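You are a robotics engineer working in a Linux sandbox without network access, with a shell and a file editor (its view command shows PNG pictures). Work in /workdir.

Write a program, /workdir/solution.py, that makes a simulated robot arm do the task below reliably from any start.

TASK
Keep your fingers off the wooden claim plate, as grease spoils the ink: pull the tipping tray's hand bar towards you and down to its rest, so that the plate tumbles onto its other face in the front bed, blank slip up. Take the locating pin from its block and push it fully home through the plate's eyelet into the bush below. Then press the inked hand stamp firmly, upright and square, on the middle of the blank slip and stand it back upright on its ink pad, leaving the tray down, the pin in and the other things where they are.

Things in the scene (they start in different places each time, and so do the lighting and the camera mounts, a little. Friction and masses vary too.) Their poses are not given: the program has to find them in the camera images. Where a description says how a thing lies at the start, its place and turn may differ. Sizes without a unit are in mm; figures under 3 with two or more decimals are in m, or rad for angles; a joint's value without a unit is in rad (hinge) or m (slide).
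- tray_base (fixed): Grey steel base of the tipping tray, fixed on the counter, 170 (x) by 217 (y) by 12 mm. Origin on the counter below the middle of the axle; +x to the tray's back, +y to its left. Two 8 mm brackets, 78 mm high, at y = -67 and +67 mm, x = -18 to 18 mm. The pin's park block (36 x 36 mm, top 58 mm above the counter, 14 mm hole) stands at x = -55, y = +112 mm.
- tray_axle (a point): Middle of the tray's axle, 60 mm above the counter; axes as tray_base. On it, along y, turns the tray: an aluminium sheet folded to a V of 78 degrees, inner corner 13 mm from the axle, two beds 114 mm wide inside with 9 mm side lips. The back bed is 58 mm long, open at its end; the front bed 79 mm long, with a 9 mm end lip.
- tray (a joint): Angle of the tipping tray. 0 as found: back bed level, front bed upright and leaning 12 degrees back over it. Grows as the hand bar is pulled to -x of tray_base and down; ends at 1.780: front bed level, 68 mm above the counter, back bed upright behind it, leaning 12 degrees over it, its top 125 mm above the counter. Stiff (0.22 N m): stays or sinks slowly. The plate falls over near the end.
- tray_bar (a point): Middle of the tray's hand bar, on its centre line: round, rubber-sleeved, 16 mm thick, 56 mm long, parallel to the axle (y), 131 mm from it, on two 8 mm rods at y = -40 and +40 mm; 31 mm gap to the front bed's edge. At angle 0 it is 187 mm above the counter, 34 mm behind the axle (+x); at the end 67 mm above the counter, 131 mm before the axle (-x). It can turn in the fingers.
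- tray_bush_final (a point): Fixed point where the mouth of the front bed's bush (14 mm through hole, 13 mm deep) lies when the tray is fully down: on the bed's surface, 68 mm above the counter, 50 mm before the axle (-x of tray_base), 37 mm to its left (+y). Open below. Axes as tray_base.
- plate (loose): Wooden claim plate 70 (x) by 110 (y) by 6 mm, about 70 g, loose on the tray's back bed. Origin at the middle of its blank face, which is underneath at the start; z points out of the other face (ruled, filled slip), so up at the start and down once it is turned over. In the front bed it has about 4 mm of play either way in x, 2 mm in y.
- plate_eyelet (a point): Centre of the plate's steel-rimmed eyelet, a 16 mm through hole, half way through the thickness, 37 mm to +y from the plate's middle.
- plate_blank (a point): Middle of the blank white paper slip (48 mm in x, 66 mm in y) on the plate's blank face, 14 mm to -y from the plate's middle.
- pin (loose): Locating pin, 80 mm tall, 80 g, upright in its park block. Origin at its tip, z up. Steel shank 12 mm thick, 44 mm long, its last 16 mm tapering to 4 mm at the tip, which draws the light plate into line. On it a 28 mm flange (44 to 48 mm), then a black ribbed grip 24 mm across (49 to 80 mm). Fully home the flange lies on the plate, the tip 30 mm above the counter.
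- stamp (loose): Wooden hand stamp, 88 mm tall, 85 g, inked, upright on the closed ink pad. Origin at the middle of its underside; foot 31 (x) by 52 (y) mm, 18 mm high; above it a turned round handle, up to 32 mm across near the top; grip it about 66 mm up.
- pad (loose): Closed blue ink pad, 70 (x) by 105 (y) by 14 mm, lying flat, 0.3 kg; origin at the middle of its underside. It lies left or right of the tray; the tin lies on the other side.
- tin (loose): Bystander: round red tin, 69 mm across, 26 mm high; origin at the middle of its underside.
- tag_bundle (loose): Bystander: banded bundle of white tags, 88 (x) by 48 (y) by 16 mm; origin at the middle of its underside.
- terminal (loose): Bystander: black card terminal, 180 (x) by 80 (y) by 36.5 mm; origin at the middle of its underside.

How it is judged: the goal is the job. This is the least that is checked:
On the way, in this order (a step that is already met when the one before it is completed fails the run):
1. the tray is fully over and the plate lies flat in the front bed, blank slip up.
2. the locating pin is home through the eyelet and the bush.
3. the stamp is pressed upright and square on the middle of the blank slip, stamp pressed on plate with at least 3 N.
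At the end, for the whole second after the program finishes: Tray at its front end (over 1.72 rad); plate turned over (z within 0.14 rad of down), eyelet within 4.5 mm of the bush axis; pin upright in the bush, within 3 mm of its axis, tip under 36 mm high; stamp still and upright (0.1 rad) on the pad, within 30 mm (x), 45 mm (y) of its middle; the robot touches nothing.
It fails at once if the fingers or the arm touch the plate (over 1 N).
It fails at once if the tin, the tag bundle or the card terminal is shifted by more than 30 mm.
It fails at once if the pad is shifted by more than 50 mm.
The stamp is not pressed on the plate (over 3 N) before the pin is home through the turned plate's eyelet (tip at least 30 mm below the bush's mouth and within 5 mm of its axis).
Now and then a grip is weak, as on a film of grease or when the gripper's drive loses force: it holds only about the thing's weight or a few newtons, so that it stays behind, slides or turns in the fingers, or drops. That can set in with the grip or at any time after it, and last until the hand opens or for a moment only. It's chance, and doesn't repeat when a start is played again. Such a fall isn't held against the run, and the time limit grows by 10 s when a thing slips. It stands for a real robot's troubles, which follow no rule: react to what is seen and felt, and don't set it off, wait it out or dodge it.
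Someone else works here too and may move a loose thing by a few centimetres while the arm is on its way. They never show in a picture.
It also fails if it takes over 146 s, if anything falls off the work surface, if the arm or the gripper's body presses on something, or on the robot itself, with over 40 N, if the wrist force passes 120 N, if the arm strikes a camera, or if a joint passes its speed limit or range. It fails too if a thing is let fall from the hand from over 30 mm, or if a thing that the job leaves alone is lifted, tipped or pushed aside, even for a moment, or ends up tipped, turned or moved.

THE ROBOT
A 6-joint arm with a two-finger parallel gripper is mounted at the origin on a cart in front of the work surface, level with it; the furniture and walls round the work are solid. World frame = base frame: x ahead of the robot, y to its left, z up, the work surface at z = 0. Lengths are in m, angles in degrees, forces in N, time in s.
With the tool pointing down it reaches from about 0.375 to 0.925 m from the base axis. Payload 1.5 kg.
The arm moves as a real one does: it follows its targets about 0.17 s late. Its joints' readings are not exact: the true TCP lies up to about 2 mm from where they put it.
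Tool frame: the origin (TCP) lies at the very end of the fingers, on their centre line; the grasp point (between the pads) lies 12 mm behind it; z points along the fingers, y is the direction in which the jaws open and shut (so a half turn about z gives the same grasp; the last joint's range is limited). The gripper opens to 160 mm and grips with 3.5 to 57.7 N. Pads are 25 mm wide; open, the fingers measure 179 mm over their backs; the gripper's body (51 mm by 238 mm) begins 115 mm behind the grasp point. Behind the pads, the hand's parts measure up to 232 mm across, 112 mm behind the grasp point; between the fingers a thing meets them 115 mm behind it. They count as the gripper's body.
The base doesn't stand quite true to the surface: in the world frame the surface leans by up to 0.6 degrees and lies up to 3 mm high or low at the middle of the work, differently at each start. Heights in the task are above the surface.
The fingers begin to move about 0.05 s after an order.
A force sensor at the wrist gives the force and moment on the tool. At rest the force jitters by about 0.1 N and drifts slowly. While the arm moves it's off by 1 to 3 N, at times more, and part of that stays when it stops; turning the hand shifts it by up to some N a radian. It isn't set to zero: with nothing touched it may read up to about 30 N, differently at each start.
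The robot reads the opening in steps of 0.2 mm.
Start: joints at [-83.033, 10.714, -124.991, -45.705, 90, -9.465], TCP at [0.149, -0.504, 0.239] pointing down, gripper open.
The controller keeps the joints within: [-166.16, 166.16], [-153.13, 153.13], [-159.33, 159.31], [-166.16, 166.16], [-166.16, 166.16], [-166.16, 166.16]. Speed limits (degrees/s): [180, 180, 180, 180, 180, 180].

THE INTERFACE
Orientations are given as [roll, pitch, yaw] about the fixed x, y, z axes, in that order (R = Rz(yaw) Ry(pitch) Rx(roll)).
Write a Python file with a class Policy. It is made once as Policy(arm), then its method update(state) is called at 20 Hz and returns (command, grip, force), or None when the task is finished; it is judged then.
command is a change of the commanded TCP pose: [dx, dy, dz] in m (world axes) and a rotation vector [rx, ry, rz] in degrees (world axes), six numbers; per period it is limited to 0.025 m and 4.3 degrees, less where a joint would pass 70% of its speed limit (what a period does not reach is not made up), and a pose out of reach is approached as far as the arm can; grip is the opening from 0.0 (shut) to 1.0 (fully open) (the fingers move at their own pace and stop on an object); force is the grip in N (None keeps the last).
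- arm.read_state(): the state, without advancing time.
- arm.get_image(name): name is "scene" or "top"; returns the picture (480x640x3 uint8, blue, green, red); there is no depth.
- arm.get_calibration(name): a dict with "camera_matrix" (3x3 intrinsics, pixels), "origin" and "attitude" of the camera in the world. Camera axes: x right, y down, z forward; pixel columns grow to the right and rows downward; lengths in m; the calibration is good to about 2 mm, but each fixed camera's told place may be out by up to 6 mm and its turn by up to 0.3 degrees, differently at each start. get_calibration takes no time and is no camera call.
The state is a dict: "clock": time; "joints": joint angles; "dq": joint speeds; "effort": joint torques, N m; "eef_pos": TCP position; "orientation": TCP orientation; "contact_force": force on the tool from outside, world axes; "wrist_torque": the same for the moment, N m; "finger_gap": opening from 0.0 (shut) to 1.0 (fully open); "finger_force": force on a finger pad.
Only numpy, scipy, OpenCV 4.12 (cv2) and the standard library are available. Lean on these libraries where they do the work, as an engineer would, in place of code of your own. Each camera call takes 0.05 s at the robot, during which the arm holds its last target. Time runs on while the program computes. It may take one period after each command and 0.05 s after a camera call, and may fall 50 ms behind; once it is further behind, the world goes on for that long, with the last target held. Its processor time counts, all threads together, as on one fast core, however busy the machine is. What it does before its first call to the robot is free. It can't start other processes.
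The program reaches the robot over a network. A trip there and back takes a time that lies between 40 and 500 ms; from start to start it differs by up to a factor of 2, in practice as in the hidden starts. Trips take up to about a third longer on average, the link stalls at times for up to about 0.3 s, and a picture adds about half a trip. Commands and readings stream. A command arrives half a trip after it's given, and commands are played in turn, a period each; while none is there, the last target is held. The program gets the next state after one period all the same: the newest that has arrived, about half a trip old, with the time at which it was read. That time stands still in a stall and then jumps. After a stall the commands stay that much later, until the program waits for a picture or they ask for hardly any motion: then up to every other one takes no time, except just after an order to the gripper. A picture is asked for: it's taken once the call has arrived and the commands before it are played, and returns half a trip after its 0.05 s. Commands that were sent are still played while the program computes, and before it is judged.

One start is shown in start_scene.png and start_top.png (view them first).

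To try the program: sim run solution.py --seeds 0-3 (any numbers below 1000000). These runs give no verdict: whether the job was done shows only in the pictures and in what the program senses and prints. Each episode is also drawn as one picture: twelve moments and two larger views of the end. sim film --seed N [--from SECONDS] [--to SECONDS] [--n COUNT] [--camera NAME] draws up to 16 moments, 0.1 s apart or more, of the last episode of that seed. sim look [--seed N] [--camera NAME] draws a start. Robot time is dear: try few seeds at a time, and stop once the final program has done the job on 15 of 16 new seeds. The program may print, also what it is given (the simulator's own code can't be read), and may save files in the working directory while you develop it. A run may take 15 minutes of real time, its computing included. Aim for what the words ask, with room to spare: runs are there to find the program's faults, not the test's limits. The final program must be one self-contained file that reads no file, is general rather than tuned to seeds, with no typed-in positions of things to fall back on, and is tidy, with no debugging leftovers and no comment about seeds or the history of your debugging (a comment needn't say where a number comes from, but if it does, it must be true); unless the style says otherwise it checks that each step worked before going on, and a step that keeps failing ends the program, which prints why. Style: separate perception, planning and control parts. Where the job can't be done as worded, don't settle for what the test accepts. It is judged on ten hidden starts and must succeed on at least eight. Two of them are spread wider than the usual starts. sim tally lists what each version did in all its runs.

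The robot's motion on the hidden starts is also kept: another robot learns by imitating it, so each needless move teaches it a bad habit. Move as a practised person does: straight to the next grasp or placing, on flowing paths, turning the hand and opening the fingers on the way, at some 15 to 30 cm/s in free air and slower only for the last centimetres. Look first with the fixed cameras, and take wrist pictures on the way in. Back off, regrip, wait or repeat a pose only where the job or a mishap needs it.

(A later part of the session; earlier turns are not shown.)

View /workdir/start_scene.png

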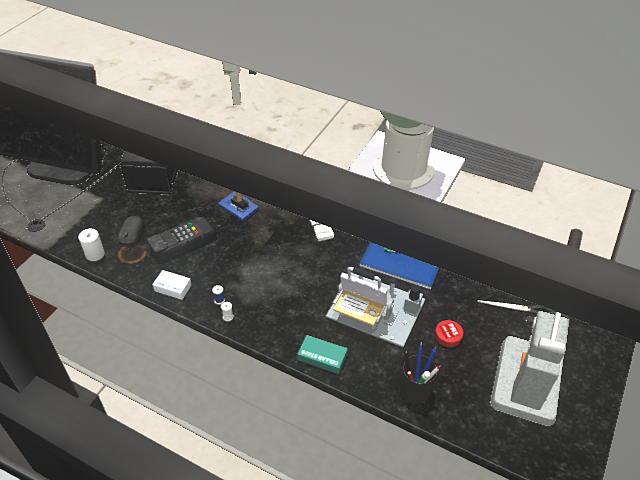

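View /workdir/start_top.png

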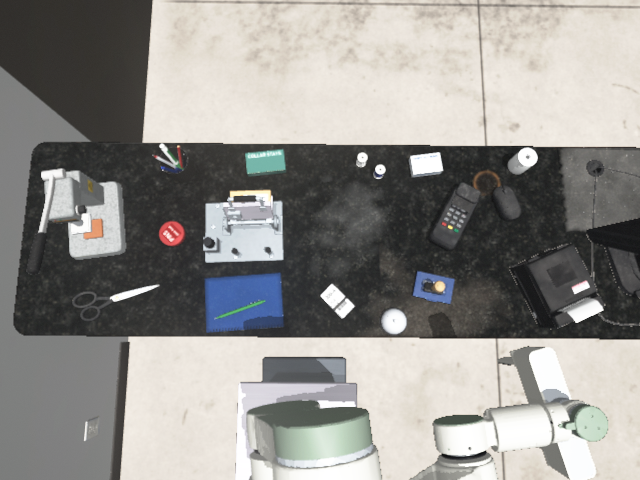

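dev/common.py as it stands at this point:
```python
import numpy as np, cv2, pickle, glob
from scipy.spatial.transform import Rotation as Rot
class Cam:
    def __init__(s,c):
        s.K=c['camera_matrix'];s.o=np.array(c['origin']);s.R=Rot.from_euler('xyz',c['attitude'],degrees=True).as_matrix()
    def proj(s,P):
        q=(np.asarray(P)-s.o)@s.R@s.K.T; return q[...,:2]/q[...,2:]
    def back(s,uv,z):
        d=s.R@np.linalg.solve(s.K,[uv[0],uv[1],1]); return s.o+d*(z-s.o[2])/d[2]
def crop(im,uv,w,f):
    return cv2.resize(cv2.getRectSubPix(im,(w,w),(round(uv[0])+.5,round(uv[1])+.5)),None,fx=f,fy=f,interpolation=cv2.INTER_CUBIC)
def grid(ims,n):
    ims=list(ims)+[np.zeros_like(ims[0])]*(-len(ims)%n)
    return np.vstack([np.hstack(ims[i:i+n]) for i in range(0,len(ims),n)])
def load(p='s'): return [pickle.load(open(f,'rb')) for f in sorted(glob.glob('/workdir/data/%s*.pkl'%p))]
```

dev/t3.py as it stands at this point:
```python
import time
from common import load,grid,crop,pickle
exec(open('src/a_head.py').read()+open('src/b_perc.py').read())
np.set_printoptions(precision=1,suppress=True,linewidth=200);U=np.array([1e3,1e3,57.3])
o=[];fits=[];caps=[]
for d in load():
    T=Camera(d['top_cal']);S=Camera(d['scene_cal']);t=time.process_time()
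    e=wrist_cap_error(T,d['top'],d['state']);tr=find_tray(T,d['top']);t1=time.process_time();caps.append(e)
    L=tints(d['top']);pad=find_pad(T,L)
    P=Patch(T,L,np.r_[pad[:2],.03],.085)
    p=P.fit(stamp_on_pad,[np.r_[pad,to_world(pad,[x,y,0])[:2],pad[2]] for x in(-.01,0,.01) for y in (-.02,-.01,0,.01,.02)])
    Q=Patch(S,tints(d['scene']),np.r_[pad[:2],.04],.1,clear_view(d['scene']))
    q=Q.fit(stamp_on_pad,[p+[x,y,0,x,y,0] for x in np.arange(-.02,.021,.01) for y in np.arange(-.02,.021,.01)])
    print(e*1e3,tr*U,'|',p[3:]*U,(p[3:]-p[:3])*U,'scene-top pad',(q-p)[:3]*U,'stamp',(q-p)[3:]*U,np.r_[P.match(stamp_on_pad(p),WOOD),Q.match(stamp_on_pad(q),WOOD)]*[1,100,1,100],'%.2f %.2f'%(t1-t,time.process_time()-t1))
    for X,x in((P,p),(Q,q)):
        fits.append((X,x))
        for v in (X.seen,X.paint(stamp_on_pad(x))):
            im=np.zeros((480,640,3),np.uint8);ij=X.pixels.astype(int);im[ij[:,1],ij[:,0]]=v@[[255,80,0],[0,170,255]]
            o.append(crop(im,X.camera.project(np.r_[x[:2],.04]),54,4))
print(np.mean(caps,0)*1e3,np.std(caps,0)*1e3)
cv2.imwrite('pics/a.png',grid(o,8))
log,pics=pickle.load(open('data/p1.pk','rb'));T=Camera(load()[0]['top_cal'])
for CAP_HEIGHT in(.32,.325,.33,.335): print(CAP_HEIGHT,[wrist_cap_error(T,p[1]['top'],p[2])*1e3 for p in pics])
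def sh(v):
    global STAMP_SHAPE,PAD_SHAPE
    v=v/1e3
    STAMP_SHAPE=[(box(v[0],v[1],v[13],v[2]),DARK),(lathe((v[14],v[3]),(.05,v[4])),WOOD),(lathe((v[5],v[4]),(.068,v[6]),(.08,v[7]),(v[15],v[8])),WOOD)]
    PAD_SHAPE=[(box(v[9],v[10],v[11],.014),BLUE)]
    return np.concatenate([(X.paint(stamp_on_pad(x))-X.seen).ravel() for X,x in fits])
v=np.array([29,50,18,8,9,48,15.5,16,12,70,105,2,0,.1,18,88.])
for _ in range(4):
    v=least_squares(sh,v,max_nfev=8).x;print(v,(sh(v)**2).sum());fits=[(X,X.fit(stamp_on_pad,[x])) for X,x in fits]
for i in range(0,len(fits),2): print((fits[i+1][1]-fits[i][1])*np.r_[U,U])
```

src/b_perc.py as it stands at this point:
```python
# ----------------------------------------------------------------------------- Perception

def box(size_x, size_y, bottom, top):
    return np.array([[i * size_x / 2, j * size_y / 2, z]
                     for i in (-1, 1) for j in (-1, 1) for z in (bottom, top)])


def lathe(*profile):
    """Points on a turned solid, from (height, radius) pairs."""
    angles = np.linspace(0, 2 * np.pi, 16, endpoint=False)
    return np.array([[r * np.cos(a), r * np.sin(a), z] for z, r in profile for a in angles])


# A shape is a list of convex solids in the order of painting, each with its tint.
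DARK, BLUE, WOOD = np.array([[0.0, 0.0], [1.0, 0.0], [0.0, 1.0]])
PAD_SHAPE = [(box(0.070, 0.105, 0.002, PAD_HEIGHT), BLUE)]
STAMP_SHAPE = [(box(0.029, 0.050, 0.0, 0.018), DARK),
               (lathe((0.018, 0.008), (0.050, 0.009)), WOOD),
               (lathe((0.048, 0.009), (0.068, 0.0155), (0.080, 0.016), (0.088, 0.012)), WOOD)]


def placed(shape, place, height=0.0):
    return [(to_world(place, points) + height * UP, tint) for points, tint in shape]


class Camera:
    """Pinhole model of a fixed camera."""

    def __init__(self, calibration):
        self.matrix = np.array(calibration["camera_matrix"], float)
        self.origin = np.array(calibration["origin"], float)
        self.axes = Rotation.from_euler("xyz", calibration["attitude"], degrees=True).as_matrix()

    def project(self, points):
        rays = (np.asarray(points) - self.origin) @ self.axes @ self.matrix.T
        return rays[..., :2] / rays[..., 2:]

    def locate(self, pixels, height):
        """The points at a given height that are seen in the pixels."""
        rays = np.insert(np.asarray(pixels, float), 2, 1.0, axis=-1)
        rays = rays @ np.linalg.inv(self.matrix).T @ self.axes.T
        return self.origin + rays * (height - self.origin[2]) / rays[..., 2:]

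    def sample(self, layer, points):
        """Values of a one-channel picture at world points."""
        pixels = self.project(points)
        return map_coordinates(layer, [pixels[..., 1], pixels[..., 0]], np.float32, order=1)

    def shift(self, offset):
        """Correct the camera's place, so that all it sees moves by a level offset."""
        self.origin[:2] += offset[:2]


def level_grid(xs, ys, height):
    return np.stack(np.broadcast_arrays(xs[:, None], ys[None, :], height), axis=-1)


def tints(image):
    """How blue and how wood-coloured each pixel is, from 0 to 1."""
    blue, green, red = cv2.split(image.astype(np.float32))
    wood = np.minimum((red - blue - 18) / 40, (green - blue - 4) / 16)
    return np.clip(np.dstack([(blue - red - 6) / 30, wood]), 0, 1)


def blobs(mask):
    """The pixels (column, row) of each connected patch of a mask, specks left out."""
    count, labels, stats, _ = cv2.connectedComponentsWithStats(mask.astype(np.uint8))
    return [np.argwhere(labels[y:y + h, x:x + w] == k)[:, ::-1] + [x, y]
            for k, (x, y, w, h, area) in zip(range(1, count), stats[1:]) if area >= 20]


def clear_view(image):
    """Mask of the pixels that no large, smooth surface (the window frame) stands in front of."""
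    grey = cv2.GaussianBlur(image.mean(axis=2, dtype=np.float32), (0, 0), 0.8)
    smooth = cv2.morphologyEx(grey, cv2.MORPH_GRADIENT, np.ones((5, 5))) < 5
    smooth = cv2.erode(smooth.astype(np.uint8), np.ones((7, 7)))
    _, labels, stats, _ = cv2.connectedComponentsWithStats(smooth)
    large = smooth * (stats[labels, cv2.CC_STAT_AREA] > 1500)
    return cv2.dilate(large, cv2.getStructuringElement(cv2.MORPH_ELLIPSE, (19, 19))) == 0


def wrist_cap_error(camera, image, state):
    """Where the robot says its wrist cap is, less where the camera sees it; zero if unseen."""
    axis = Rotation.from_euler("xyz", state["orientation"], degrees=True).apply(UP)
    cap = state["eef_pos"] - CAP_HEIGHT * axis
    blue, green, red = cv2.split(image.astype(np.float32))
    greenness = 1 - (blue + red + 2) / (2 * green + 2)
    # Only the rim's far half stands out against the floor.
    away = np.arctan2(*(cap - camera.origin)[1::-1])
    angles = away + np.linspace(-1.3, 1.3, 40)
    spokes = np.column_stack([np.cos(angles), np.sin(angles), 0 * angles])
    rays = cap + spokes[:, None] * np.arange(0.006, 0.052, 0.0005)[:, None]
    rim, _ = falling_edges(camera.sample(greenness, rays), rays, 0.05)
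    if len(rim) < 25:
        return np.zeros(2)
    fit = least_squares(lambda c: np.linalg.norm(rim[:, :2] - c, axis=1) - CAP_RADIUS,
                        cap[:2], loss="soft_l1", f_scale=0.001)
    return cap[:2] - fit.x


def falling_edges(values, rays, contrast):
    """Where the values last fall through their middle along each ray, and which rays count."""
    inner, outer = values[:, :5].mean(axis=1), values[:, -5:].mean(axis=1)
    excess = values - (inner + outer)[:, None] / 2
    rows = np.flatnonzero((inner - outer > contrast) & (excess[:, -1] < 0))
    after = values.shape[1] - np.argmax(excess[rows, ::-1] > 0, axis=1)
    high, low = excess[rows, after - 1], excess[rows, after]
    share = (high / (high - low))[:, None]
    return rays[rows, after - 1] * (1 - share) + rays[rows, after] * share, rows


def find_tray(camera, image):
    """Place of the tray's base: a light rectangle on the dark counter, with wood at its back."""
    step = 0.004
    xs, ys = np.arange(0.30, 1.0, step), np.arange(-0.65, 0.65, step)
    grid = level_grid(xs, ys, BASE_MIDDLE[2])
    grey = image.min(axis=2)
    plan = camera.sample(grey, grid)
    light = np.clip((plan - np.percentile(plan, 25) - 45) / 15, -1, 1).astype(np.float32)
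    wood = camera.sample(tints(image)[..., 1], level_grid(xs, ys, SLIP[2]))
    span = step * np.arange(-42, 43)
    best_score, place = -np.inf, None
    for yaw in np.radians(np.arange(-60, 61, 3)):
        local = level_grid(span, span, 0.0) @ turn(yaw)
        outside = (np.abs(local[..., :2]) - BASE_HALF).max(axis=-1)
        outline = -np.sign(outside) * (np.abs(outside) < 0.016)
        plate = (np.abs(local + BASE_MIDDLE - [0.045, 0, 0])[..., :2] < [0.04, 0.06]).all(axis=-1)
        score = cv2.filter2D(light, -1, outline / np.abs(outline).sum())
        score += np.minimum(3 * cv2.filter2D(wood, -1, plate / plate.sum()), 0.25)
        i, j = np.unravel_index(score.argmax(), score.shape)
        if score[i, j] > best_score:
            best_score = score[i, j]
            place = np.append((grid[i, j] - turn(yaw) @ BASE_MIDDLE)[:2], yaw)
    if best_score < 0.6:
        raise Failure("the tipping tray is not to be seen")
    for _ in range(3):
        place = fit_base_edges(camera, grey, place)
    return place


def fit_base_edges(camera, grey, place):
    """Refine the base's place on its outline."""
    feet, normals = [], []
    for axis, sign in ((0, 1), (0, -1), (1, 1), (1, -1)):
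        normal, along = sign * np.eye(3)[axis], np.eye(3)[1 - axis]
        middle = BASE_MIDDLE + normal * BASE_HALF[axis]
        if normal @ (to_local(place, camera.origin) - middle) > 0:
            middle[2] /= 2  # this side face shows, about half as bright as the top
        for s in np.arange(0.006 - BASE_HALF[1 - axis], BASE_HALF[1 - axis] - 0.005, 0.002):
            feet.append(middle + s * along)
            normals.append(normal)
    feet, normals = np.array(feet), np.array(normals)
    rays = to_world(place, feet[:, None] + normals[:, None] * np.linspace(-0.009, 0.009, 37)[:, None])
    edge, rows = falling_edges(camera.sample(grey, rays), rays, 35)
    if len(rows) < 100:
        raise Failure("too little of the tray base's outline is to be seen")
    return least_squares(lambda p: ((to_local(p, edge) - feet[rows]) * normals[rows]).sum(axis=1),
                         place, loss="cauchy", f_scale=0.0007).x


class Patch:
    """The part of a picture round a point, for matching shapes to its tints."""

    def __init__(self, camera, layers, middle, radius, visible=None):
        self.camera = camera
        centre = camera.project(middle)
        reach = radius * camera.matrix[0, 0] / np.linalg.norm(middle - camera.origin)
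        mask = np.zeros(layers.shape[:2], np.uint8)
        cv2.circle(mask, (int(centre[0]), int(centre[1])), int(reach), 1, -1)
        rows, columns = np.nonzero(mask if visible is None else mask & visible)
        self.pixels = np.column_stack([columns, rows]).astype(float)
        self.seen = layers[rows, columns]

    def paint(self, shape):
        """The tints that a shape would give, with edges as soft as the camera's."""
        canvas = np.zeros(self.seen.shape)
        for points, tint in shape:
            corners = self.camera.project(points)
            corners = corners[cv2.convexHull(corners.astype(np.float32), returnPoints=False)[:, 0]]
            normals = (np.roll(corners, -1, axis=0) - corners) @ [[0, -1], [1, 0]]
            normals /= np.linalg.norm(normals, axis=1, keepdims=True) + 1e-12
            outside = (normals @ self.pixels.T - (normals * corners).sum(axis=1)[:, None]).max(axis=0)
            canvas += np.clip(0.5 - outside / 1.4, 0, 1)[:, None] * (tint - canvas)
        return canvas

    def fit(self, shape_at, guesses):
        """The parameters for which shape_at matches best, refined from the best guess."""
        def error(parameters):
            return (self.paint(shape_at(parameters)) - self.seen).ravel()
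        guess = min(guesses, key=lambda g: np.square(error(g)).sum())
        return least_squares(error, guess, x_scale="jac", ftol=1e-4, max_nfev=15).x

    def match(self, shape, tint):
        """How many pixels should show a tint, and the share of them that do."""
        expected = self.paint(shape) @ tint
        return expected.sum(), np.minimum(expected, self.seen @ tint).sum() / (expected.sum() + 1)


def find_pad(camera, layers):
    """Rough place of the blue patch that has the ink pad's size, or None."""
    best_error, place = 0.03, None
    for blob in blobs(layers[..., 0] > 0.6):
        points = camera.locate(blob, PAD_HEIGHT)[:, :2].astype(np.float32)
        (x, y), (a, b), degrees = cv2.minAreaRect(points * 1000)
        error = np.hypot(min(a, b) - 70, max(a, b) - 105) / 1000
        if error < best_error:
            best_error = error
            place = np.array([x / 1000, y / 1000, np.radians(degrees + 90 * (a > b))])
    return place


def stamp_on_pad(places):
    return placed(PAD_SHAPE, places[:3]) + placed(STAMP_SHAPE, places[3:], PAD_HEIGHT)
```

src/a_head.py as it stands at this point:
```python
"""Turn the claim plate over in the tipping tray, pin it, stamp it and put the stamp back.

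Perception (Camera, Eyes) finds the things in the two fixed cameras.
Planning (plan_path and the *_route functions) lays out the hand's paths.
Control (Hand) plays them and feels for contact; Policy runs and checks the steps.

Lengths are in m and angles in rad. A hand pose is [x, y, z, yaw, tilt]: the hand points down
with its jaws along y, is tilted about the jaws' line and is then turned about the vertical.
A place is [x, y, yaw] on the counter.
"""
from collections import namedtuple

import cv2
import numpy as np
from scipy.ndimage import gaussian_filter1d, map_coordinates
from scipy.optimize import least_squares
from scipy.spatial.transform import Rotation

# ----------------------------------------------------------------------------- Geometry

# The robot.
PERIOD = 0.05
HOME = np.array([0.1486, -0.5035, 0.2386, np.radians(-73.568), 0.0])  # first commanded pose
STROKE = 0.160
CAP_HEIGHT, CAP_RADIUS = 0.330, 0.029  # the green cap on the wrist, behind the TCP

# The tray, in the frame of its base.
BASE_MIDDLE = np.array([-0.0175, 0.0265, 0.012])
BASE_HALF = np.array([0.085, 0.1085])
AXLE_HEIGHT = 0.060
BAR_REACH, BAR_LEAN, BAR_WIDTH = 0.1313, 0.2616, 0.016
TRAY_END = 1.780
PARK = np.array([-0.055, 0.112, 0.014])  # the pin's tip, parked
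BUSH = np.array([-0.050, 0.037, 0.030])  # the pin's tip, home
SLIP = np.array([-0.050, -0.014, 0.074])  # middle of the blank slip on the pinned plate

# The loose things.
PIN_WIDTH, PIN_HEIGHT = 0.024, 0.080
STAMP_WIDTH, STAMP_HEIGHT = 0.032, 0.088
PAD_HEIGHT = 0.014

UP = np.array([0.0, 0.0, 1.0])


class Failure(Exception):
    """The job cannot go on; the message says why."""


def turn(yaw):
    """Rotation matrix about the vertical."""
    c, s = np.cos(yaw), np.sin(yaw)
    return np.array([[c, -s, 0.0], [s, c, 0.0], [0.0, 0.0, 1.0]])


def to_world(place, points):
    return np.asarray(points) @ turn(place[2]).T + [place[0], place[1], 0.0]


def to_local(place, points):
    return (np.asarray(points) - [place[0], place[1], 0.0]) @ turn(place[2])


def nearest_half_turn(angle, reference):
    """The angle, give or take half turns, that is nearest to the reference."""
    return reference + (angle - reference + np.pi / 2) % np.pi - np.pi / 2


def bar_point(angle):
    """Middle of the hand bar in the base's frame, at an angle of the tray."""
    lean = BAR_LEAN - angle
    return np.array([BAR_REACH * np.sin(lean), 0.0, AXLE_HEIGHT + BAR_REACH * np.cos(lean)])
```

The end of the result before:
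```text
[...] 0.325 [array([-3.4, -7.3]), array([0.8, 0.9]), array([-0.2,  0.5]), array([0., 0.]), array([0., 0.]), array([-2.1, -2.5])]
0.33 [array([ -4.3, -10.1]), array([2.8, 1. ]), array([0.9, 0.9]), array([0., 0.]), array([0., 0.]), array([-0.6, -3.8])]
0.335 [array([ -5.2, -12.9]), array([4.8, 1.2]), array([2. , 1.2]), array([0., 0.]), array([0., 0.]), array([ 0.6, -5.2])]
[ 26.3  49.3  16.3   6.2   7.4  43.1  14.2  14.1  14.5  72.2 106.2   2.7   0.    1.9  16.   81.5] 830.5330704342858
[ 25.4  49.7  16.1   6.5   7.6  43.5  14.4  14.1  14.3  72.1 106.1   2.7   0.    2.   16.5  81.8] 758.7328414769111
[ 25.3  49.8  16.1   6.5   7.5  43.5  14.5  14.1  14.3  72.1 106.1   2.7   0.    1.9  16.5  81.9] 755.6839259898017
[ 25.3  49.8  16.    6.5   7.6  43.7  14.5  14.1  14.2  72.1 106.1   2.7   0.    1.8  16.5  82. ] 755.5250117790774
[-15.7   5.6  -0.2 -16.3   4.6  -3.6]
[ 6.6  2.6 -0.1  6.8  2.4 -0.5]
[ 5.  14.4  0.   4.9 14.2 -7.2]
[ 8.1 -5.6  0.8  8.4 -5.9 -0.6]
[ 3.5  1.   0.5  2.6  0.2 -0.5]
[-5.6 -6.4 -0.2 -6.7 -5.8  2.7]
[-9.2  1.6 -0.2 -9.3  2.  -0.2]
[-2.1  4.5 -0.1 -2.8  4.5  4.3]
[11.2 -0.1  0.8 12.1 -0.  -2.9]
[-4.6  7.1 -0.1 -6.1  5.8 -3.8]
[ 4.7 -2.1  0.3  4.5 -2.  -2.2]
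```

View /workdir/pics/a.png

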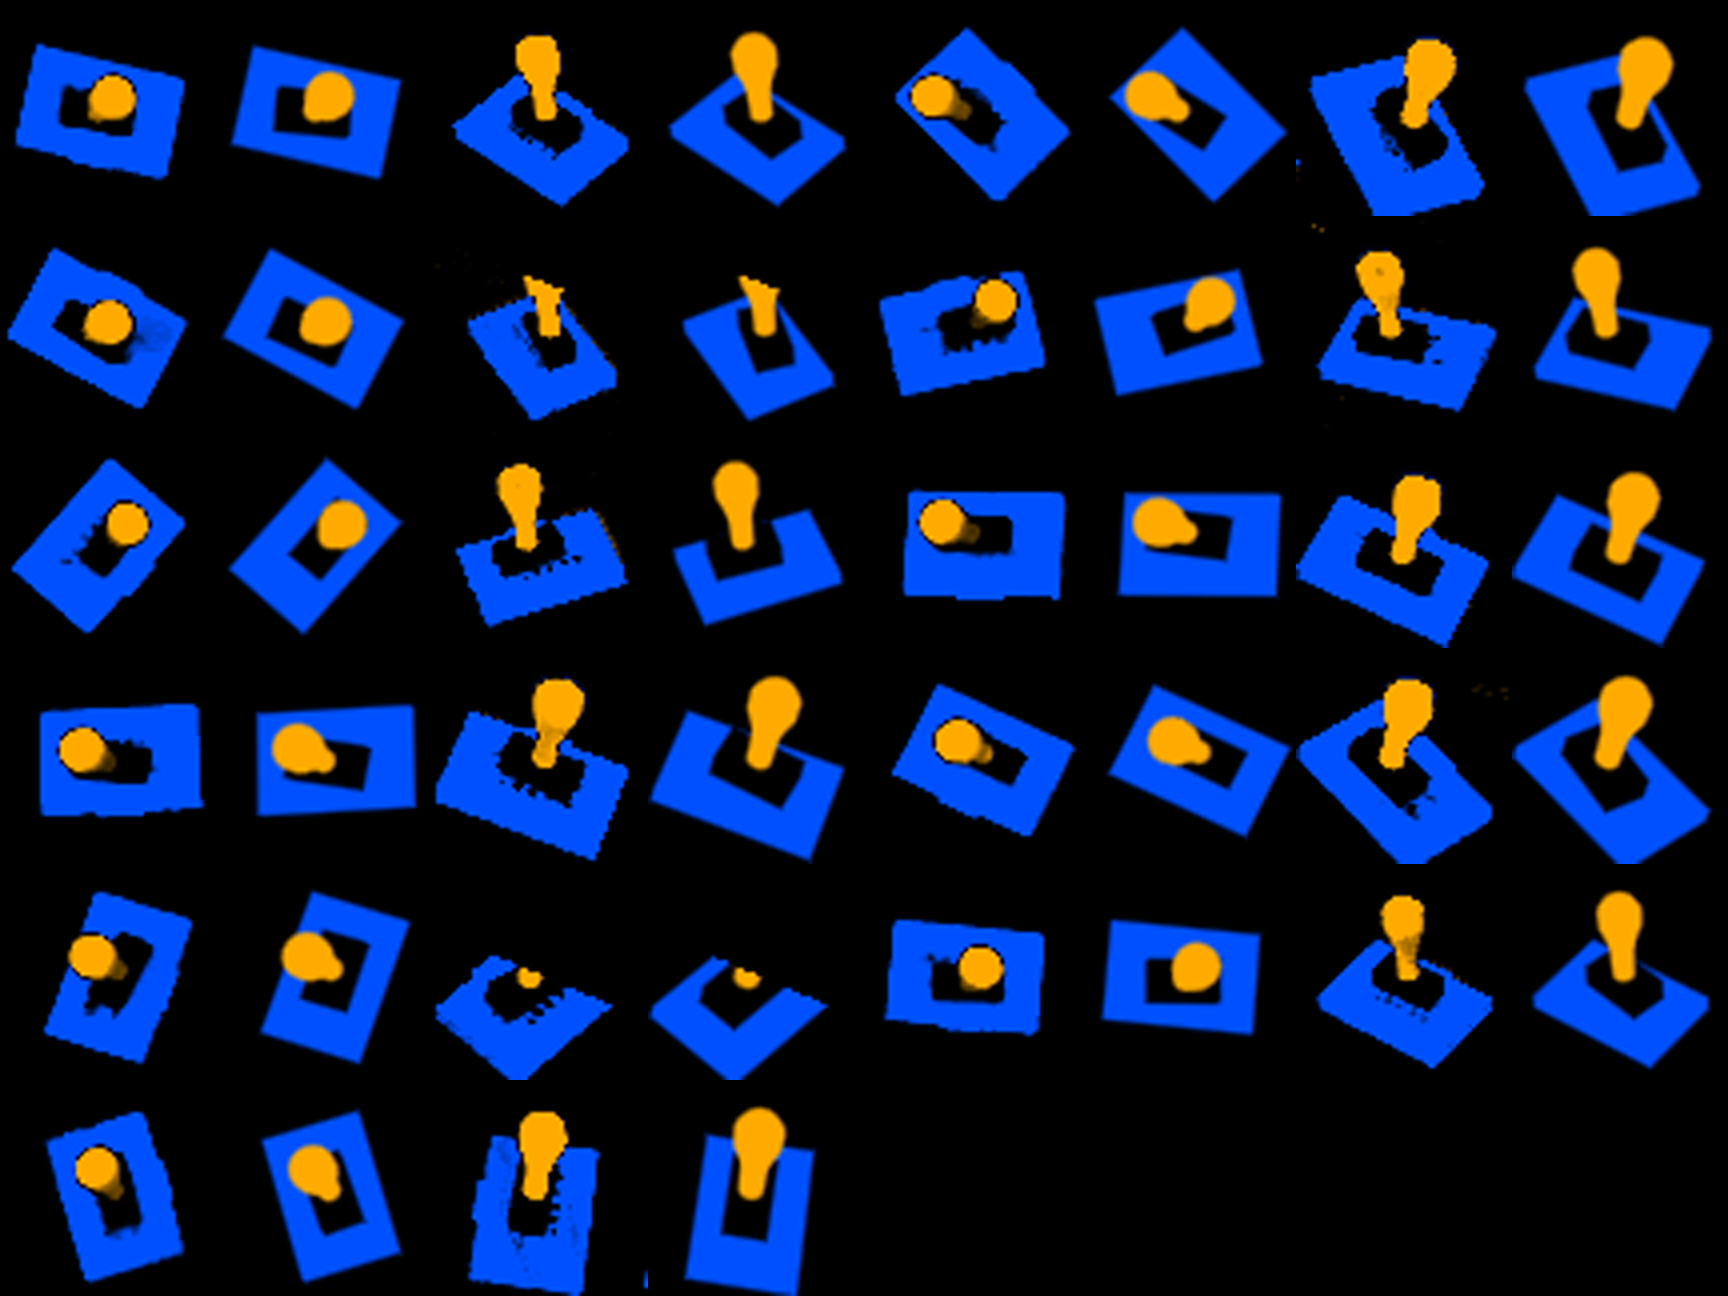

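```bash
cd /workdir; python3 - <<'E'
s=open('src/b_perc.py').read()
s=s.replace('''    return np.clip(np.dstack([(blue - red - 6) / 30, wood]), 0, 1)''','''    lettering = np.minimum((blue - 95) / 40, (blue - red + 25) / 15)
    return np.clip(np.dstack([np.maximum((blue - red - 4) / 32, lettering), wood]), 0, 1)''')
s=s.replace('box(0.070, 0.105, 0.002','box(0.072, 0.106, 0.003').replace('box(0.029, 0.050, 0.0, 0.018)','box(0.025, 0.049, 0.002, 0.016)').replace('(0.018, 0.008), (0.050, 0.009)','(0.017, 0.0065), (0.050, 0.0075)').replace('(0.048, 0.009), (0.068, 0.0155), (0.080, 0.016), (0.088, 0.012)','(0.044, 0.0075), (0.068, 0.0145), (0.082, 0.0142)')
s=s.replace('def find_pad(camera, layers)','def find_pad(camera, image)').replace('blobs(layers[..., 0] > 0.6)','blobs(image[..., 0].astype(int) - image[..., 2] > 24)')
open('src/b_perc.py','w').write(s)
s=open('dev/t3.py').read().replace('find_pad(T,L)',"find_pad(T,d['top'])").replace("print((fits[i+1][1]-fits[i][1])*np.r_[U,U])","print((fits[i][1][3:]-fits[i][1][:3])*U,(fits[i+1][1][3:]-fits[i+1][1][:3])*U)")
open('dev/t3.py','w').write(s)
E
OMP_NUM_THREADS=1 OPENBLAS_NUM_THREADS=1 python3 dev/t3.py
```

```text
[ -4.3 -10.2] [609.  -37.5 -14.1] | [ 542.2 -289.3  171. ] [-3.   4.7  4.3] scene-top pad [-15.5   5.6  -0.1] stamp [-15.9   4.6  -4.2] [107.8  91.5 153.2  96.4] 0.29 0.12
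[-2.9 -3.5] [ 631.  -114.4    2.6] | [554.8 391.8 142.4] [-1.5  7.2  7.6] scene-top pad [6.9 2.6 0. ] stamp [ 7.1  2.7 -0.2] [124.1  76.2 188.8  97. ] 0.29 0.10
[-5.3 -9.1] [ 616.3 -124.1  -11.8] | [ 440.6 -327.7  146. ] [-4.2  5.6 -3.2] scene-top pad [ 5.2 14.5  0. ] stamp [ 5.2 14.1 -5.1] [104.3  92.4  79.3  95.1] 0.28 0.10
[ -1.  -11.9] [593.5  79.6  -6.4] | [ 612.  -344.1   14.3] [ 3.5 -8.3  3.5] scene-top pad [ 8.3 -5.6  0.7] stamp [ 8.4 -6.   0.1] [110.5  77.4 157.3  95. ] 0.29 0.10
[-2.8 -5.6] [581.7 -16.7  -3.5] | [ 521.8 -283.3   54.8] [ 3.  -7.6  5.4] scene-top pad [3.7 1.2 0.5] stamp [ 2.9 -0.   0.5] [101.   82.  146.9  98.3] 0.28 0.09
[  2.9 -15.3] [607.   97.2 -12.4] | [494.4 366.4 175.2] [ 5.8  3.4 -2.5] scene-top pad [-5.5 -6.3 -0.2] stamp [-6.4 -5.5  1.8] [126.   78.1 177.1  97. ] 0.29 0.10
[-3.7 -9.5] [606.9  64.4  -7.7] | [509.7 344.8  -6.6] [-4.3  1.6 -9. ] scene-top pad [-9.   1.6 -0.2] stamp [-9.1  2.5  0.1] [126.1  78.6 185.   93.4] 0.29 0.10
[ -2.9 -11.9] [ 582.3 -129.1  -10.2] | [513.5 366.5 150.7] [ 2.4 -7.  -3.1] scene-top pad [-1.9  4.6 -0.1] stamp [-2.6  4.9  3.3] [120.4  86.  186.8  96.6] 0.29 0.10
[-0.7 -6.9] [589.9 135.7   8.1] | [513.5 341.6  65.1] [ 1.9 -4.  -6.2] scene-top pad [11.6 -0.   0.7] stamp [12.1 -0.6 -0.8] [119.8  85.9  20.5  93.2] 0.28 0.08
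[ -7.9 -12.4] [626.9  10.2   7.7] | [ 506.4 -252.1  179.1] [-6.1  0.6  4.4] scene-top pad [-4.4  7.2 -0. ] stamp [-5.4  5.9 -3.8] [101.7  87.  151.6  90.5] 0.28 0.09
[ 4.  -8.9] [562.3 -90.9 -13.5] | [613.6 216.2 107.9] [-0.7 -3.  -0.4] scene-top pad [ 4.9 -2.   0.2] stamp [ 4.7 -1.7 -2.5] [116.3  78.5 179.5  95.9] 0.30 0.10
[-2.2 -9.6] [3.3 3.2]
0.32 [array([-2.5, -4.5]), array([-1.2,  0.8]), array([-1.3,  0.2]), array([0., 0.]), array([-6. ,  1.7]), array([-3. , -1.1])]
0.325 [array([-3.4, -7.3]), array([0.8, 0.9]), array([-0.2,  0.5]), array([0., 0.]), array([0., 0.]), array([-2.1, -2.5])]
0.33 [array([ -4.3, -10.1]), array([2.8, 1. ]), array([0.9, 0.9]), array([0., 0.]), array([0., 0.]), array([-0.6, -3.8])]
0.335 [array([ -5.2, -12.9]), array([4.8, 1.2]), array([2. , 1.2]), array([0., 0.]), array([0., 0.]), array([ 0.6, -5.2])]
[ 24.4  49.4  16.3   6.6   7.1  42.4  14.4  14.   13.9  72.2 106.2   2.9   0.    2.   16.7  82.4] 821.8821339170433
[ 24.3  49.3  16.4   6.4   7.6  44.4  14.3  14.3  13.3  72.2 106.3   2.9   0.    1.8  16.4  83.6] 811.6232972017169
[ 24.2  49.3  16.4   6.4   7.5  44.2  14.3  14.3  13.   72.2 106.3   2.8   0.    1.9  16.5  84.2] 810.7916079316465
[ 24.2  49.3  16.5   6.5   7.4  43.7  14.3  14.3  12.9  72.2 106.3   2.8   0.    1.9  16.6  84.4] 810.3780772155933
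[-3.   4.7  4.3] [-3.1  3.9  0.7]
[-1.4  7.4  7. ] [-1.   7.3  7.7]
[-4.2  5.7 -3.6] [-4.1  5.4 -7. ]
[ 3.5 -8.5  3.1] [ 3.9 -8.5  2.9]
[ 3.1 -7.6  6. ] [ 2.5 -8.5  5.6]
[ 5.9  3.6 -1.4] [ 5.2  4.2 -0.5]
[-4.3  1.8 -8.4] [-4.1  2.5 -8.5]
[ 2.5 -6.7 -2.9] [ 2.1 -6.6  1.2]
[ 1.9 -4.  -7.1] [ 2.7 -4.4 -7.9]
[-6.1  0.6  4.2] [-6.7 -0.6  1.7]
[-0.5 -2.9 -0.8] [-0.8 -2.7 -3.6]
```

```bash
cd /workdir; sed -i 's/CAP_HEIGHT, CAP_RADIUS = 0.330/CAP_HEIGHT, CAP_RADIUS = 0.316/' src/a_head.py
cat > src/c_eyes.py <<'E'
class Eyes:
    """Takes the pictures and keeps the places of the tray, the pad and the stamp."""

    def __init__(self, arm):
        self.arm = arm
        self.top, self.scene = (Camera(arm.get_calibration(name)) for name in ("top", "scene"))

    def survey(self):
        top, scene = self.arm.get_image("top"), self.arm.get_image("scene")
        self.cap = wrist_cap_error(self.top, top, self.arm.read_state())
        self.top.shift(self.cap)
        self.tray = find_tray(self.top, top)
        self.clear = clear_view(scene)
        pad = find_pad(self.top, top)
        P=Patch(self.top,tints(top),np.r_[pad[:2],.03],.085)
        p=P.fit(stamp_on_pad,[np.r_[pad,to_world(pad,[x,y,0])[:2],pad[2]] for x in(-.01,0,.01) for y in (-.02,-.01,0,.01,.02)])
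        Q=Patch(self.scene,tints(scene),np.r_[pad[:2],.04],.1,self.clear)
        q=Q.fit(stamp_on_pad,[p+[x,y,0,x,y,0] for x in np.arange(-.02,.021,.01) for y in np.arange(-.02,.021,.01)])
        self.scene.shift((p-q)[3:])
        p[5]=(p[5]+q[5])/2
        self.pad,self.stamp=p[:3],p[3:]

    def relook(self):
        p=np.r_[self.pad,self.stamp]
        Q=Patch(self.scene,tints(self.arm.get_image('scene')),np.r_[p[:2],.04],.13,self.clear)
        q=Q.fit(stamp_on_pad,[p+[x*k,y*k,0,x,y,0] for k in(0,1) for x in np.arange(-.03,.031,.015) for y in np.arange(-.03,.031,.015)])
        print('relook',np.round((q-p)*[1e3,1e3,57,1e3,1e3,57],1))
        if np.hypot(*(q-p)[3:5])>.003: self.pad,self.stamp=q[:3],q[3:]

    def shift(self, offset):
        """Move all that was seen by an offset that the hand has felt."""
        print('shift',np.round(offset@turn(self.tray[2])*1e3,1))
        self.top.shift(offset)
        self.scene.shift(offset)
        for place in (self.tray, self.pad, self.stamp):
            place[:2] += offset[:2]


E
cat > src/d_plan.py <<'E'
# ----------------------------------------------------------------------------- Planning

FREE_SPEED, CARRY_SPEED, NEAR_SPEED, FIT_SPEED = 0.28, 0.24, 0.10, 0.04
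ACCELERATION = 0.7
POSE_SCALE = np.array([1.0, 1.0, 1.0, 0.22, 0.40])  # length of path that a unit of each counts as

# Where the finger tips go: below the bar's centre line, above the pin's tip and the stamp's sole.
BAR_GRIP, PIN_GRIP, STAMP_GRIP = -0.016, 0.060, 0.057

# A waypoint, the speed towards it and how far from it the path may begin to round the corner.
Leg = namedtuple("Leg", "pose speed blend", defaults=(FREE_SPEED, 0.0))


def hand_pose(point, yaw, tilt=0.0):
    return np.array([*point, yaw, tilt])


def raised(pose, rise):
    return pose + [0.0, 0.0, rise, 0.0, 0.0]


def at_height(pose, height):
    return raised(pose, height - pose[2])


def plan_path(start, legs):
    """One pose per period along the legs, with round corners and a gentle start and stop."""
    corners = np.array([start] + [leg.pose for leg in legs]) * POSE_SCALE
    spans = np.diff(corners, axis=0)
    lengths = np.linalg.norm(spans, axis=1) + 1e-9
    blends = np.array([0.0] + [leg.blend for leg in legs[:-1]] + [0.0])
    reach = spans / np.maximum(lengths, blends[:-1] + blends[1:])[:, None]
    points, limits = [corners[0]], [0.0]
    for i, leg in enumerate(legs):
        corner, blend = corners[i + 1], blends[i + 1]
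        entry = corner - blend * reach[i]
        straight = np.linalg.norm(entry - points[-1])
        if straight > 1e-6:
            count = int(straight / 0.002) + 2
            points.extend(np.linspace(points[-1], entry, count + 1)[1:])
            limits.extend([leg.speed] * count)
        if blend > 0:
            u = np.linspace(0, 1, 21)[1:, None]
            points.extend(corner + blend * (u ** 2 * reach[i + 1] - (1 - u) ** 2 * reach[i]))
            limits.extend(np.linspace(leg.speed, legs[i + 1].speed, 20))
    points, speeds = np.array(points), np.array(limits[:-1] + [0.0])
    steps = np.linalg.norm(np.diff(points, axis=0), axis=1)
    gain = 2 * ACCELERATION * np.append(0.0, np.cumsum(steps))
    rising = np.minimum.accumulate(speeds ** 2 - gain) + gain
    falling = np.minimum.accumulate((speeds ** 2 + gain)[::-1])[::-1] - gain
    speeds = np.sqrt(np.minimum(rising, falling).clip(1e-8))
    times = np.append(0.0, np.cumsum(2 * steps / (speeds[:-1] + speeds[1:])))
    ticks = np.arange(0.0, times[-1] + 2 * PERIOD, PERIOD)
    poses = np.column_stack([np.interp(ticks, times, column) for column in points.T])
    poses[:-1] = gaussian_filter1d(poses, 0.8, axis=0, mode="nearest")[:-1]
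    return poses / POSE_SCALE


def hop_route(start, goal, height, speed=FREE_SPEED, blend=0.03):
    """Up to a height, across and down, in one arch."""
    return [Leg(at_height(start, height), speed, blend), Leg(at_height(goal, height), speed, blend),
            Leg(goal, NEAR_SPEED)]


def bar_pose(tray, angle):
    """The hand on the bar, jaws across it."""
    return hand_pose(to_world(tray, bar_point(angle) + BAR_GRIP * UP), tray[2] - np.pi / 2)


def pin_pose(tray, tip):
    """The hand on the pin, jaws along the axle to keep the fingers clear of the upright bed."""
    return hand_pose(to_world(tray, tip + PIN_GRIP * UP), tray[2])


def stamp_pose(place, support, yaw_near):
    """The hand on the upright stamp, jaws along its foot."""
    return hand_pose([*place[:2], support + STAMP_GRIP], nearest_half_turn(place[2], yaw_near))


def swing_angles(start):
    """The tray's angle at each period of a smooth pull to its end."""
    count = max(int(2.3 * np.sqrt(max(1 - start / TRAY_END, 0.0)) / PERIOD), 1)
    u = np.linspace(0, 1, count + 1)[1:]
    return start + (TRAY_END - start) * u * u * (3 - 2 * u)


E
cat > src/e_hand.py <<'E'
# ----------------------------------------------------------------------------- Control

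def attitude(pose):
    return Rotation.from_euler("xyz", [np.pi, pose[4], pose[3]])


class Hand:
    """Motions of the arm and gripper. Each is a generator that yields once per period."""

    def __init__(self):
        self.target, self.sent = HOME.copy(), HOME.copy()
        self.opening, self.squeeze = STROKE, 10.0

    def sense(self, state):
        self.clock = state["clock"]
        self.position = np.array(state["eef_pos"])
        self.force = np.array(state["contact_force"])
        self.gap = state["finger_gap"] * STROKE
        self.pinch = state["finger_force"]

    def command(self):
        spin = (attitude(self.target) * attitude(self.sent).inv()).as_rotvec(degrees=True)
        change = np.append((self.target - self.sent)[:3], spin)
        self.sent = self.target.copy()
        return change, self.opening / STROKE, self.squeeze

    def pause(self, seconds):
        for _ in range(round(seconds / PERIOD)):
            yield

    def move(self, legs, stop=None):
        """Follow the legs; False if stop() cut that short."""
        for pose in plan_path(self.target, legs):
            if stop and stop():
                return False
            self.target = pose
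            yield
        return True

    def grip(self, squeeze):
        """Shut the fingers and wait until they have stopped."""
        wide, self.opening, self.squeeze = self.opening, 0.0, squeeze
        gap, since = self.gap, self.clock
        for _ in self.pause(3.0):
            if abs(self.gap - gap) > 0.0005 or self.gap > wide - 0.003:
                gap, since = self.gap, self.clock
            elif self.clock - since > 0.08:
                return
            yield

    def release(self, opening):
        self.opening = opening
        yield from self.pause(0.25)

    def press(self, floor, unloaded, force, lead):
        for _ in self.pause(6.0):
            if self.force[2] - unloaded > force:
                return True
            if self.position[2] < floor + 0.001:
                break
            wanted = max(self.position[2] - lead, floor)
            self.target = raised(self.target, np.clip(wanted - self.target[2], -2*lead * PERIOD, 0.0))
            yield
        return False


E
cat > src/f_job.py <<'E'
class Policy:
    def __init__(self, arm):
        self.arm=arm
        self.eyes, self.hand = Eyes(arm), Hand()
        self.steps = self.job()

    def update(self, state):
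        self.hand.sense(state)
        try:
            next(self.steps)
        except StopIteration:
            return None
        return self.hand.command()

    def job(self):
        e,h=self.eyes,self.hand
        e.survey();tray=e.tray;print('cap',np.round(e.cap@turn(tray[2])[:2,:2]*1e3,1))
        h.opening=.06;g=bar_pose(tray,0)
        yield from h.move([Leg(raised(g,.075),blend=.05),Leg(g,NEAR_SPEED)])
        yield from h.grip(10)
        for a in swing_angles(0):
            h.target=bar_pose(tray,a);yield
        yield from h.pause(.5)
        f0=self.arm.f0
        r=yield from h.press(.035,f0,5,.005);print('rest',r,h.position[2])
        e.shift(turn(tray[2])[:,0]*(to_local(tray,h.position)-bar_point(TRAY_END))[0])
        h.target=at_height(bar_pose(tray,TRAY_END),h.position[2])
        yield from h.release(.032)
        g=pin_pose(tray,PARK)
        def op():
            if h.target[2]>.1: h.opening=.056
        yield from h.move([Leg(at_height(h.target,.125),blend=.04),Leg(at_height(g,.115))],op)
        self.arm.get_image('top');self.arm.get_image('scene')
        yield from h.move([Leg(g,NEAR_SPEED)])
        yield from h.grip(10)
        e.shift(turn(tray[2])[:,1]*(to_local(tray,h.position)-PARK)[1]);h.squeeze=25
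        g=pin_pose(tray,PARK);b=pin_pose(tray,BUSH);h.target=g
        yield from h.move([Leg(raised(g,.088),.15,.028),Leg(raised(b,.072),.15,.02),Leg(raised(b,.001),FIT_SPEED)])
        r=yield from h.press(b[2]-.005,h.force[2],6,.002);print('home',r,(h.position-b[:3])*1e3)
        yield from h.release(.04)
        s=stamp_pose(e.stamp,PAD_HEIGHT,tray[2])
        def op():
            if h.target[2]>.13: h.opening=.07
        yield from h.move([Leg(at_height(h.target,.16),blend=.04),Leg(at_height(s,.125))],op)
        e.relook();self.arm.get_image('top')
        s=stamp_pose(e.stamp,PAD_HEIGHT,tray[2])
        yield from h.move([Leg(at_height(s,.125),blend=.015),Leg(s,NEAR_SPEED)])
        yield from h.grip(25)
        p=stamp_pose(np.r_[to_world(tray,SLIP)[:2],tray[2]],SLIP[2],tray[2])
        yield from h.move(hop_route(s,raised(p,.004),.19,CARRY_SPEED))
        r=yield from h.press(p[2]-.008,h.force[2],10,.002);print('press',r,(h.position-p[:3])*1e3)
        self.arm.get_image('top');self.arm.get_image('scene')
        yield from h.move(hop_route(p,raised(s,.02),.19,CARRY_SPEED))
        self.arm.get_image('scene')
        yield from h.move([Leg(raised(s,.002),FIT_SPEED)])
        r=yield from h.press(s[2]-.008,h.force[2],3,.002);print('set',r,(h.position-s[:3])*1e3)
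        yield from h.release(.07)
        yield from h.move([Leg(at_height(s,.14))])
        e.relook();self.arm.get_image('top')
E
cat > dev/harness.py <<'E'

import pickle as _pk
class _Arm:
    def __init__(s,a): s.a=a;s.pics=[];s.tag='';s.n=0
    def get_image(s,n):
        im=s.a.get_image(n);s.pics.append((n,im,s.a.read_state(),s.n));return im
    def get_calibration(s,n): return s.a.get_calibration(n)
    def read_state(s): return s.a.read_state()
_P=Policy
class Policy(_P):
    def __init__(s,arm):
        s._a=_Arm(arm);super().__init__(s._a);s._log=[];s._inj={}
    def update(s,st):
        if not s._log: s._a.f0=st['contact_force'][2]
        s._a.n=len(s._log)
        try: r=super().update(st)
        except Exception:
            import traceback;print(traceback.format_exc());r=None
        g=s.steps;names=[]
        while g is not None and hasattr(g,'gi_code'): names.append(g.gi_code.co_name);g=g.gi_yieldfrom
        tag='/'.join(names[1:])
        if r is not None and 'inject' in globals(): r=inject(s,tag,st,r)
        s._log.append((tag,s.hand.target.copy(),st,s.hand.opening))
        if r is None:
            cal={n:s._a.get_calibration(n) for n in('top','scene')};k='%05d'%(int(cal['top']['origin'][0]*1e7)%100000)
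            e=s.eyes
            _pk.dump(dict(log=s._log,pics=s._a.pics,cal=cal,tray=e.tray,pad=e.pad,stamp=e.stamp,org=(e.top.origin,e.scene.origin)),open('/workdir/data/r%s.pkl'%k,'wb'));print('log',k)
        return r
E
cat > dev/mk.sh <<'E'
cd /workdir; cat src/[a-f]_*.py > solution.py; cat solution.py dev/harness.py $1 > dev/run.py
E
cat > dev/lg.py <<'E'
import sys
from common import *
np.set_printoptions(precision=1,suppress=True,linewidth=200,floatmode='fixed')
d=pickle.load(open('data/r%s.pkl'%sys.argv[1],'rb'));log=d['log'];t0,t1,k=map(float,sys.argv[2:5])
R=Rot.from_euler('z',d['tray'][2]).as_matrix();o=np.r_[d['tray'][:2],0]
for i,(t,c,s,op) in enumerate(log):
    if t0<=s['clock']<=t1 and i%k==0 and (len(sys.argv)<6 or any(w in t for w in sys.argv[5:])): print(t[-28:],'%.2f'%s['clock'],(c[:3]-o)@R*1e3,(s['eef_pos']-o)@R*1e3,'F',(s['contact_force']-log[0][2]['contact_force'])@R,'%.1f %.1f'%(s['finger_gap']*160,s['finger_force']))
E
sh dev/mk.sh; time sim run dev/run.py --seeds 0-5
```

```text
seed 0: ran (39.0 s, 0.48 s of it while the program computed)
  peaks (forces smoothed over 0.04 s; joint_speed as a share of its limit): {'wrist_N': 27.29, 'joint_speed': 0.33}
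  printed:
    cap [-1.1 -2.7]
    rest True 0.04132442340527407
    shift [-4.8  0.   0. ]
    shift [-0.   0.1  0. ]
    home False [-0.07952295 -0.05902547 -4.08724564]
    relook [ 0.6  1.4 -0.1  0.5  0.2 -1. ]
    press True [ 1.98858593 -0.50614824  2.54439721]
    set True [ 0.56202957 -0.32375848  0.74098777]
    relook [ 0.7  1.4  0.2  0.6 -2.4 -1.8]
    log 18852
seed 1: ran (42.49 s, 0.48 s of it while the program computed)
  peaks (forces smoothed over 0.04 s; joint_speed as a share of its limit): {'wrist_N': 21.43, 'joint_speed': 0.32}
  printed:
    cap [ 0.8 -9.9]
    rest True 0.04610985323062125
    shift [-0.2 -0.   0. ]
    shift [-0.   0.3  0. ]
    home True [0.7523329  0.0051872  0.54223918]
    relook [ 1.  -0.   0.  -0.1 -0.   0.4]
    press False [1.98108841 0.02090707 0.96624597]
    set True [0.36729481 0.29418348 0.77559372]
    relook [ 1.  -0.   0.  -0.1 -1.7  1. ]
    log 31977
seed 2: ran (42.56 s, 0.33 s of it while the program computed)
  peaks (forces smoothed over 0.04 s; joint_speed as a share of its limit): {'wrist_N': 27.09, 'joint_speed': 0.33}
  printed:
    cap [-2.5 -2.4]
    rest True 0.04188329288061734
    shift [-4.5 -0.   0. ]
    shift [ 0.  -0.2  0. ]
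    home True [ 0.79101209 -0.28596636  0.12169991]
    relook [-0.1  0.3  0.1  0.   0.  -1.9]
    press False [ 1.38854345 -1.13003207  5.76719091]
    set True [ 0.57522364 -0.44278416  3.77140719]
    relook [ 0.   0.4  0.2  0.1 -2.   3.2]
    log 51330
seed 3: ran (47.29 s, 0.5 s of it while the program computed)
  peaks (forces smoothed over 0.04 s; joint_speed as a share of its limit): {'wrist_N': 27.82, 'joint_speed': 0.32}
  printed:
    cap [-0.2  4. ]
    rest True 0.04137136283743877
    shift [-2.6 -0.   0. ]
    shift [-0.  -0.2  0. ]
    home True [ 0.69807769 -0.18668156  0.51097779]
    relook [ 0.1  0.1 -0.   0.  -0.3 -0.3]
    press False [ 1.93910573 -0.50788121  0.15098683]
    set True [0.38250479 0.20599201 0.78542534]
    relook [ 0.1  0.1  0.1 -1.3 -2.8 -1.5]
    log 86012
seed 4: ran (43.12 s, 0.49 s of it while the program computed)
  peaks (forces smoothed over 0.04 s; joint_speed as a share of its limit): {'wrist_N': 28.43, 'joint_speed': 0.35}
  printed:
    cap [ 7.3 -6.2]
    rest True 0.04280259116925402
    shift [-3.9 -0.   0. ]
    shift [-0.   3.4  0. ]
    home True [0.75457312 0.41057332 2.00751654]
    relook [ 1.  -0.5 -0.3 -0.2  0.2  0.5]
    press False [ 2.08505625 -0.16652519  1.47770314]
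    set True [0.48078337 0.19678572 0.79955777]
    relook [ 1.  -0.5 -0.2 -0.5 -3.1  0.5]
    log 19491
seed 5: ran (39.38 s, 0.43 s of it while the program computed)
  peaks (forces smoothed over 0.04 s; joint_speed as a share of its limit): {'wrist_N': 26.52, 'joint_speed': 0.34}
  printed:
    cap [ 1.9 -4.6]
    rest True 0.04249228623323265
    shift [-3.3  0.   0. ]
    shift [-0.   2.5  0. ]
    home False [-0.08742481 -0.04609474 -4.02543585]
    relook [-0.1  0.7  0.9 -0.1  0.  -0.4]
    press True [ 1.80737665 -0.31698093  4.89671485]
    set True [ 0.47875469 -0.45679467  0.73919173]
    relook [-0.1  0.7  0.9  0.5  0.2  0.3]
    log 82933
seed 0 drawn, picture: /workdir/pics/film_19_0.png
seed 1 drawn, picture: /workdir/pics/film_19_1.png
seed 2 drawn, picture: /workdir/pics/film_19_2.png
seed 3 drawn, picture: /workdir/pics/film_19_3.png
seed 4 drawn, picture: /workdir/pics/film_19_4.png
seed 5 drawn, picture: /workdir/pics/film_19_5.png
6 run

real	2m2.767s
user	0m0.024s
sys	0m0.012s
```

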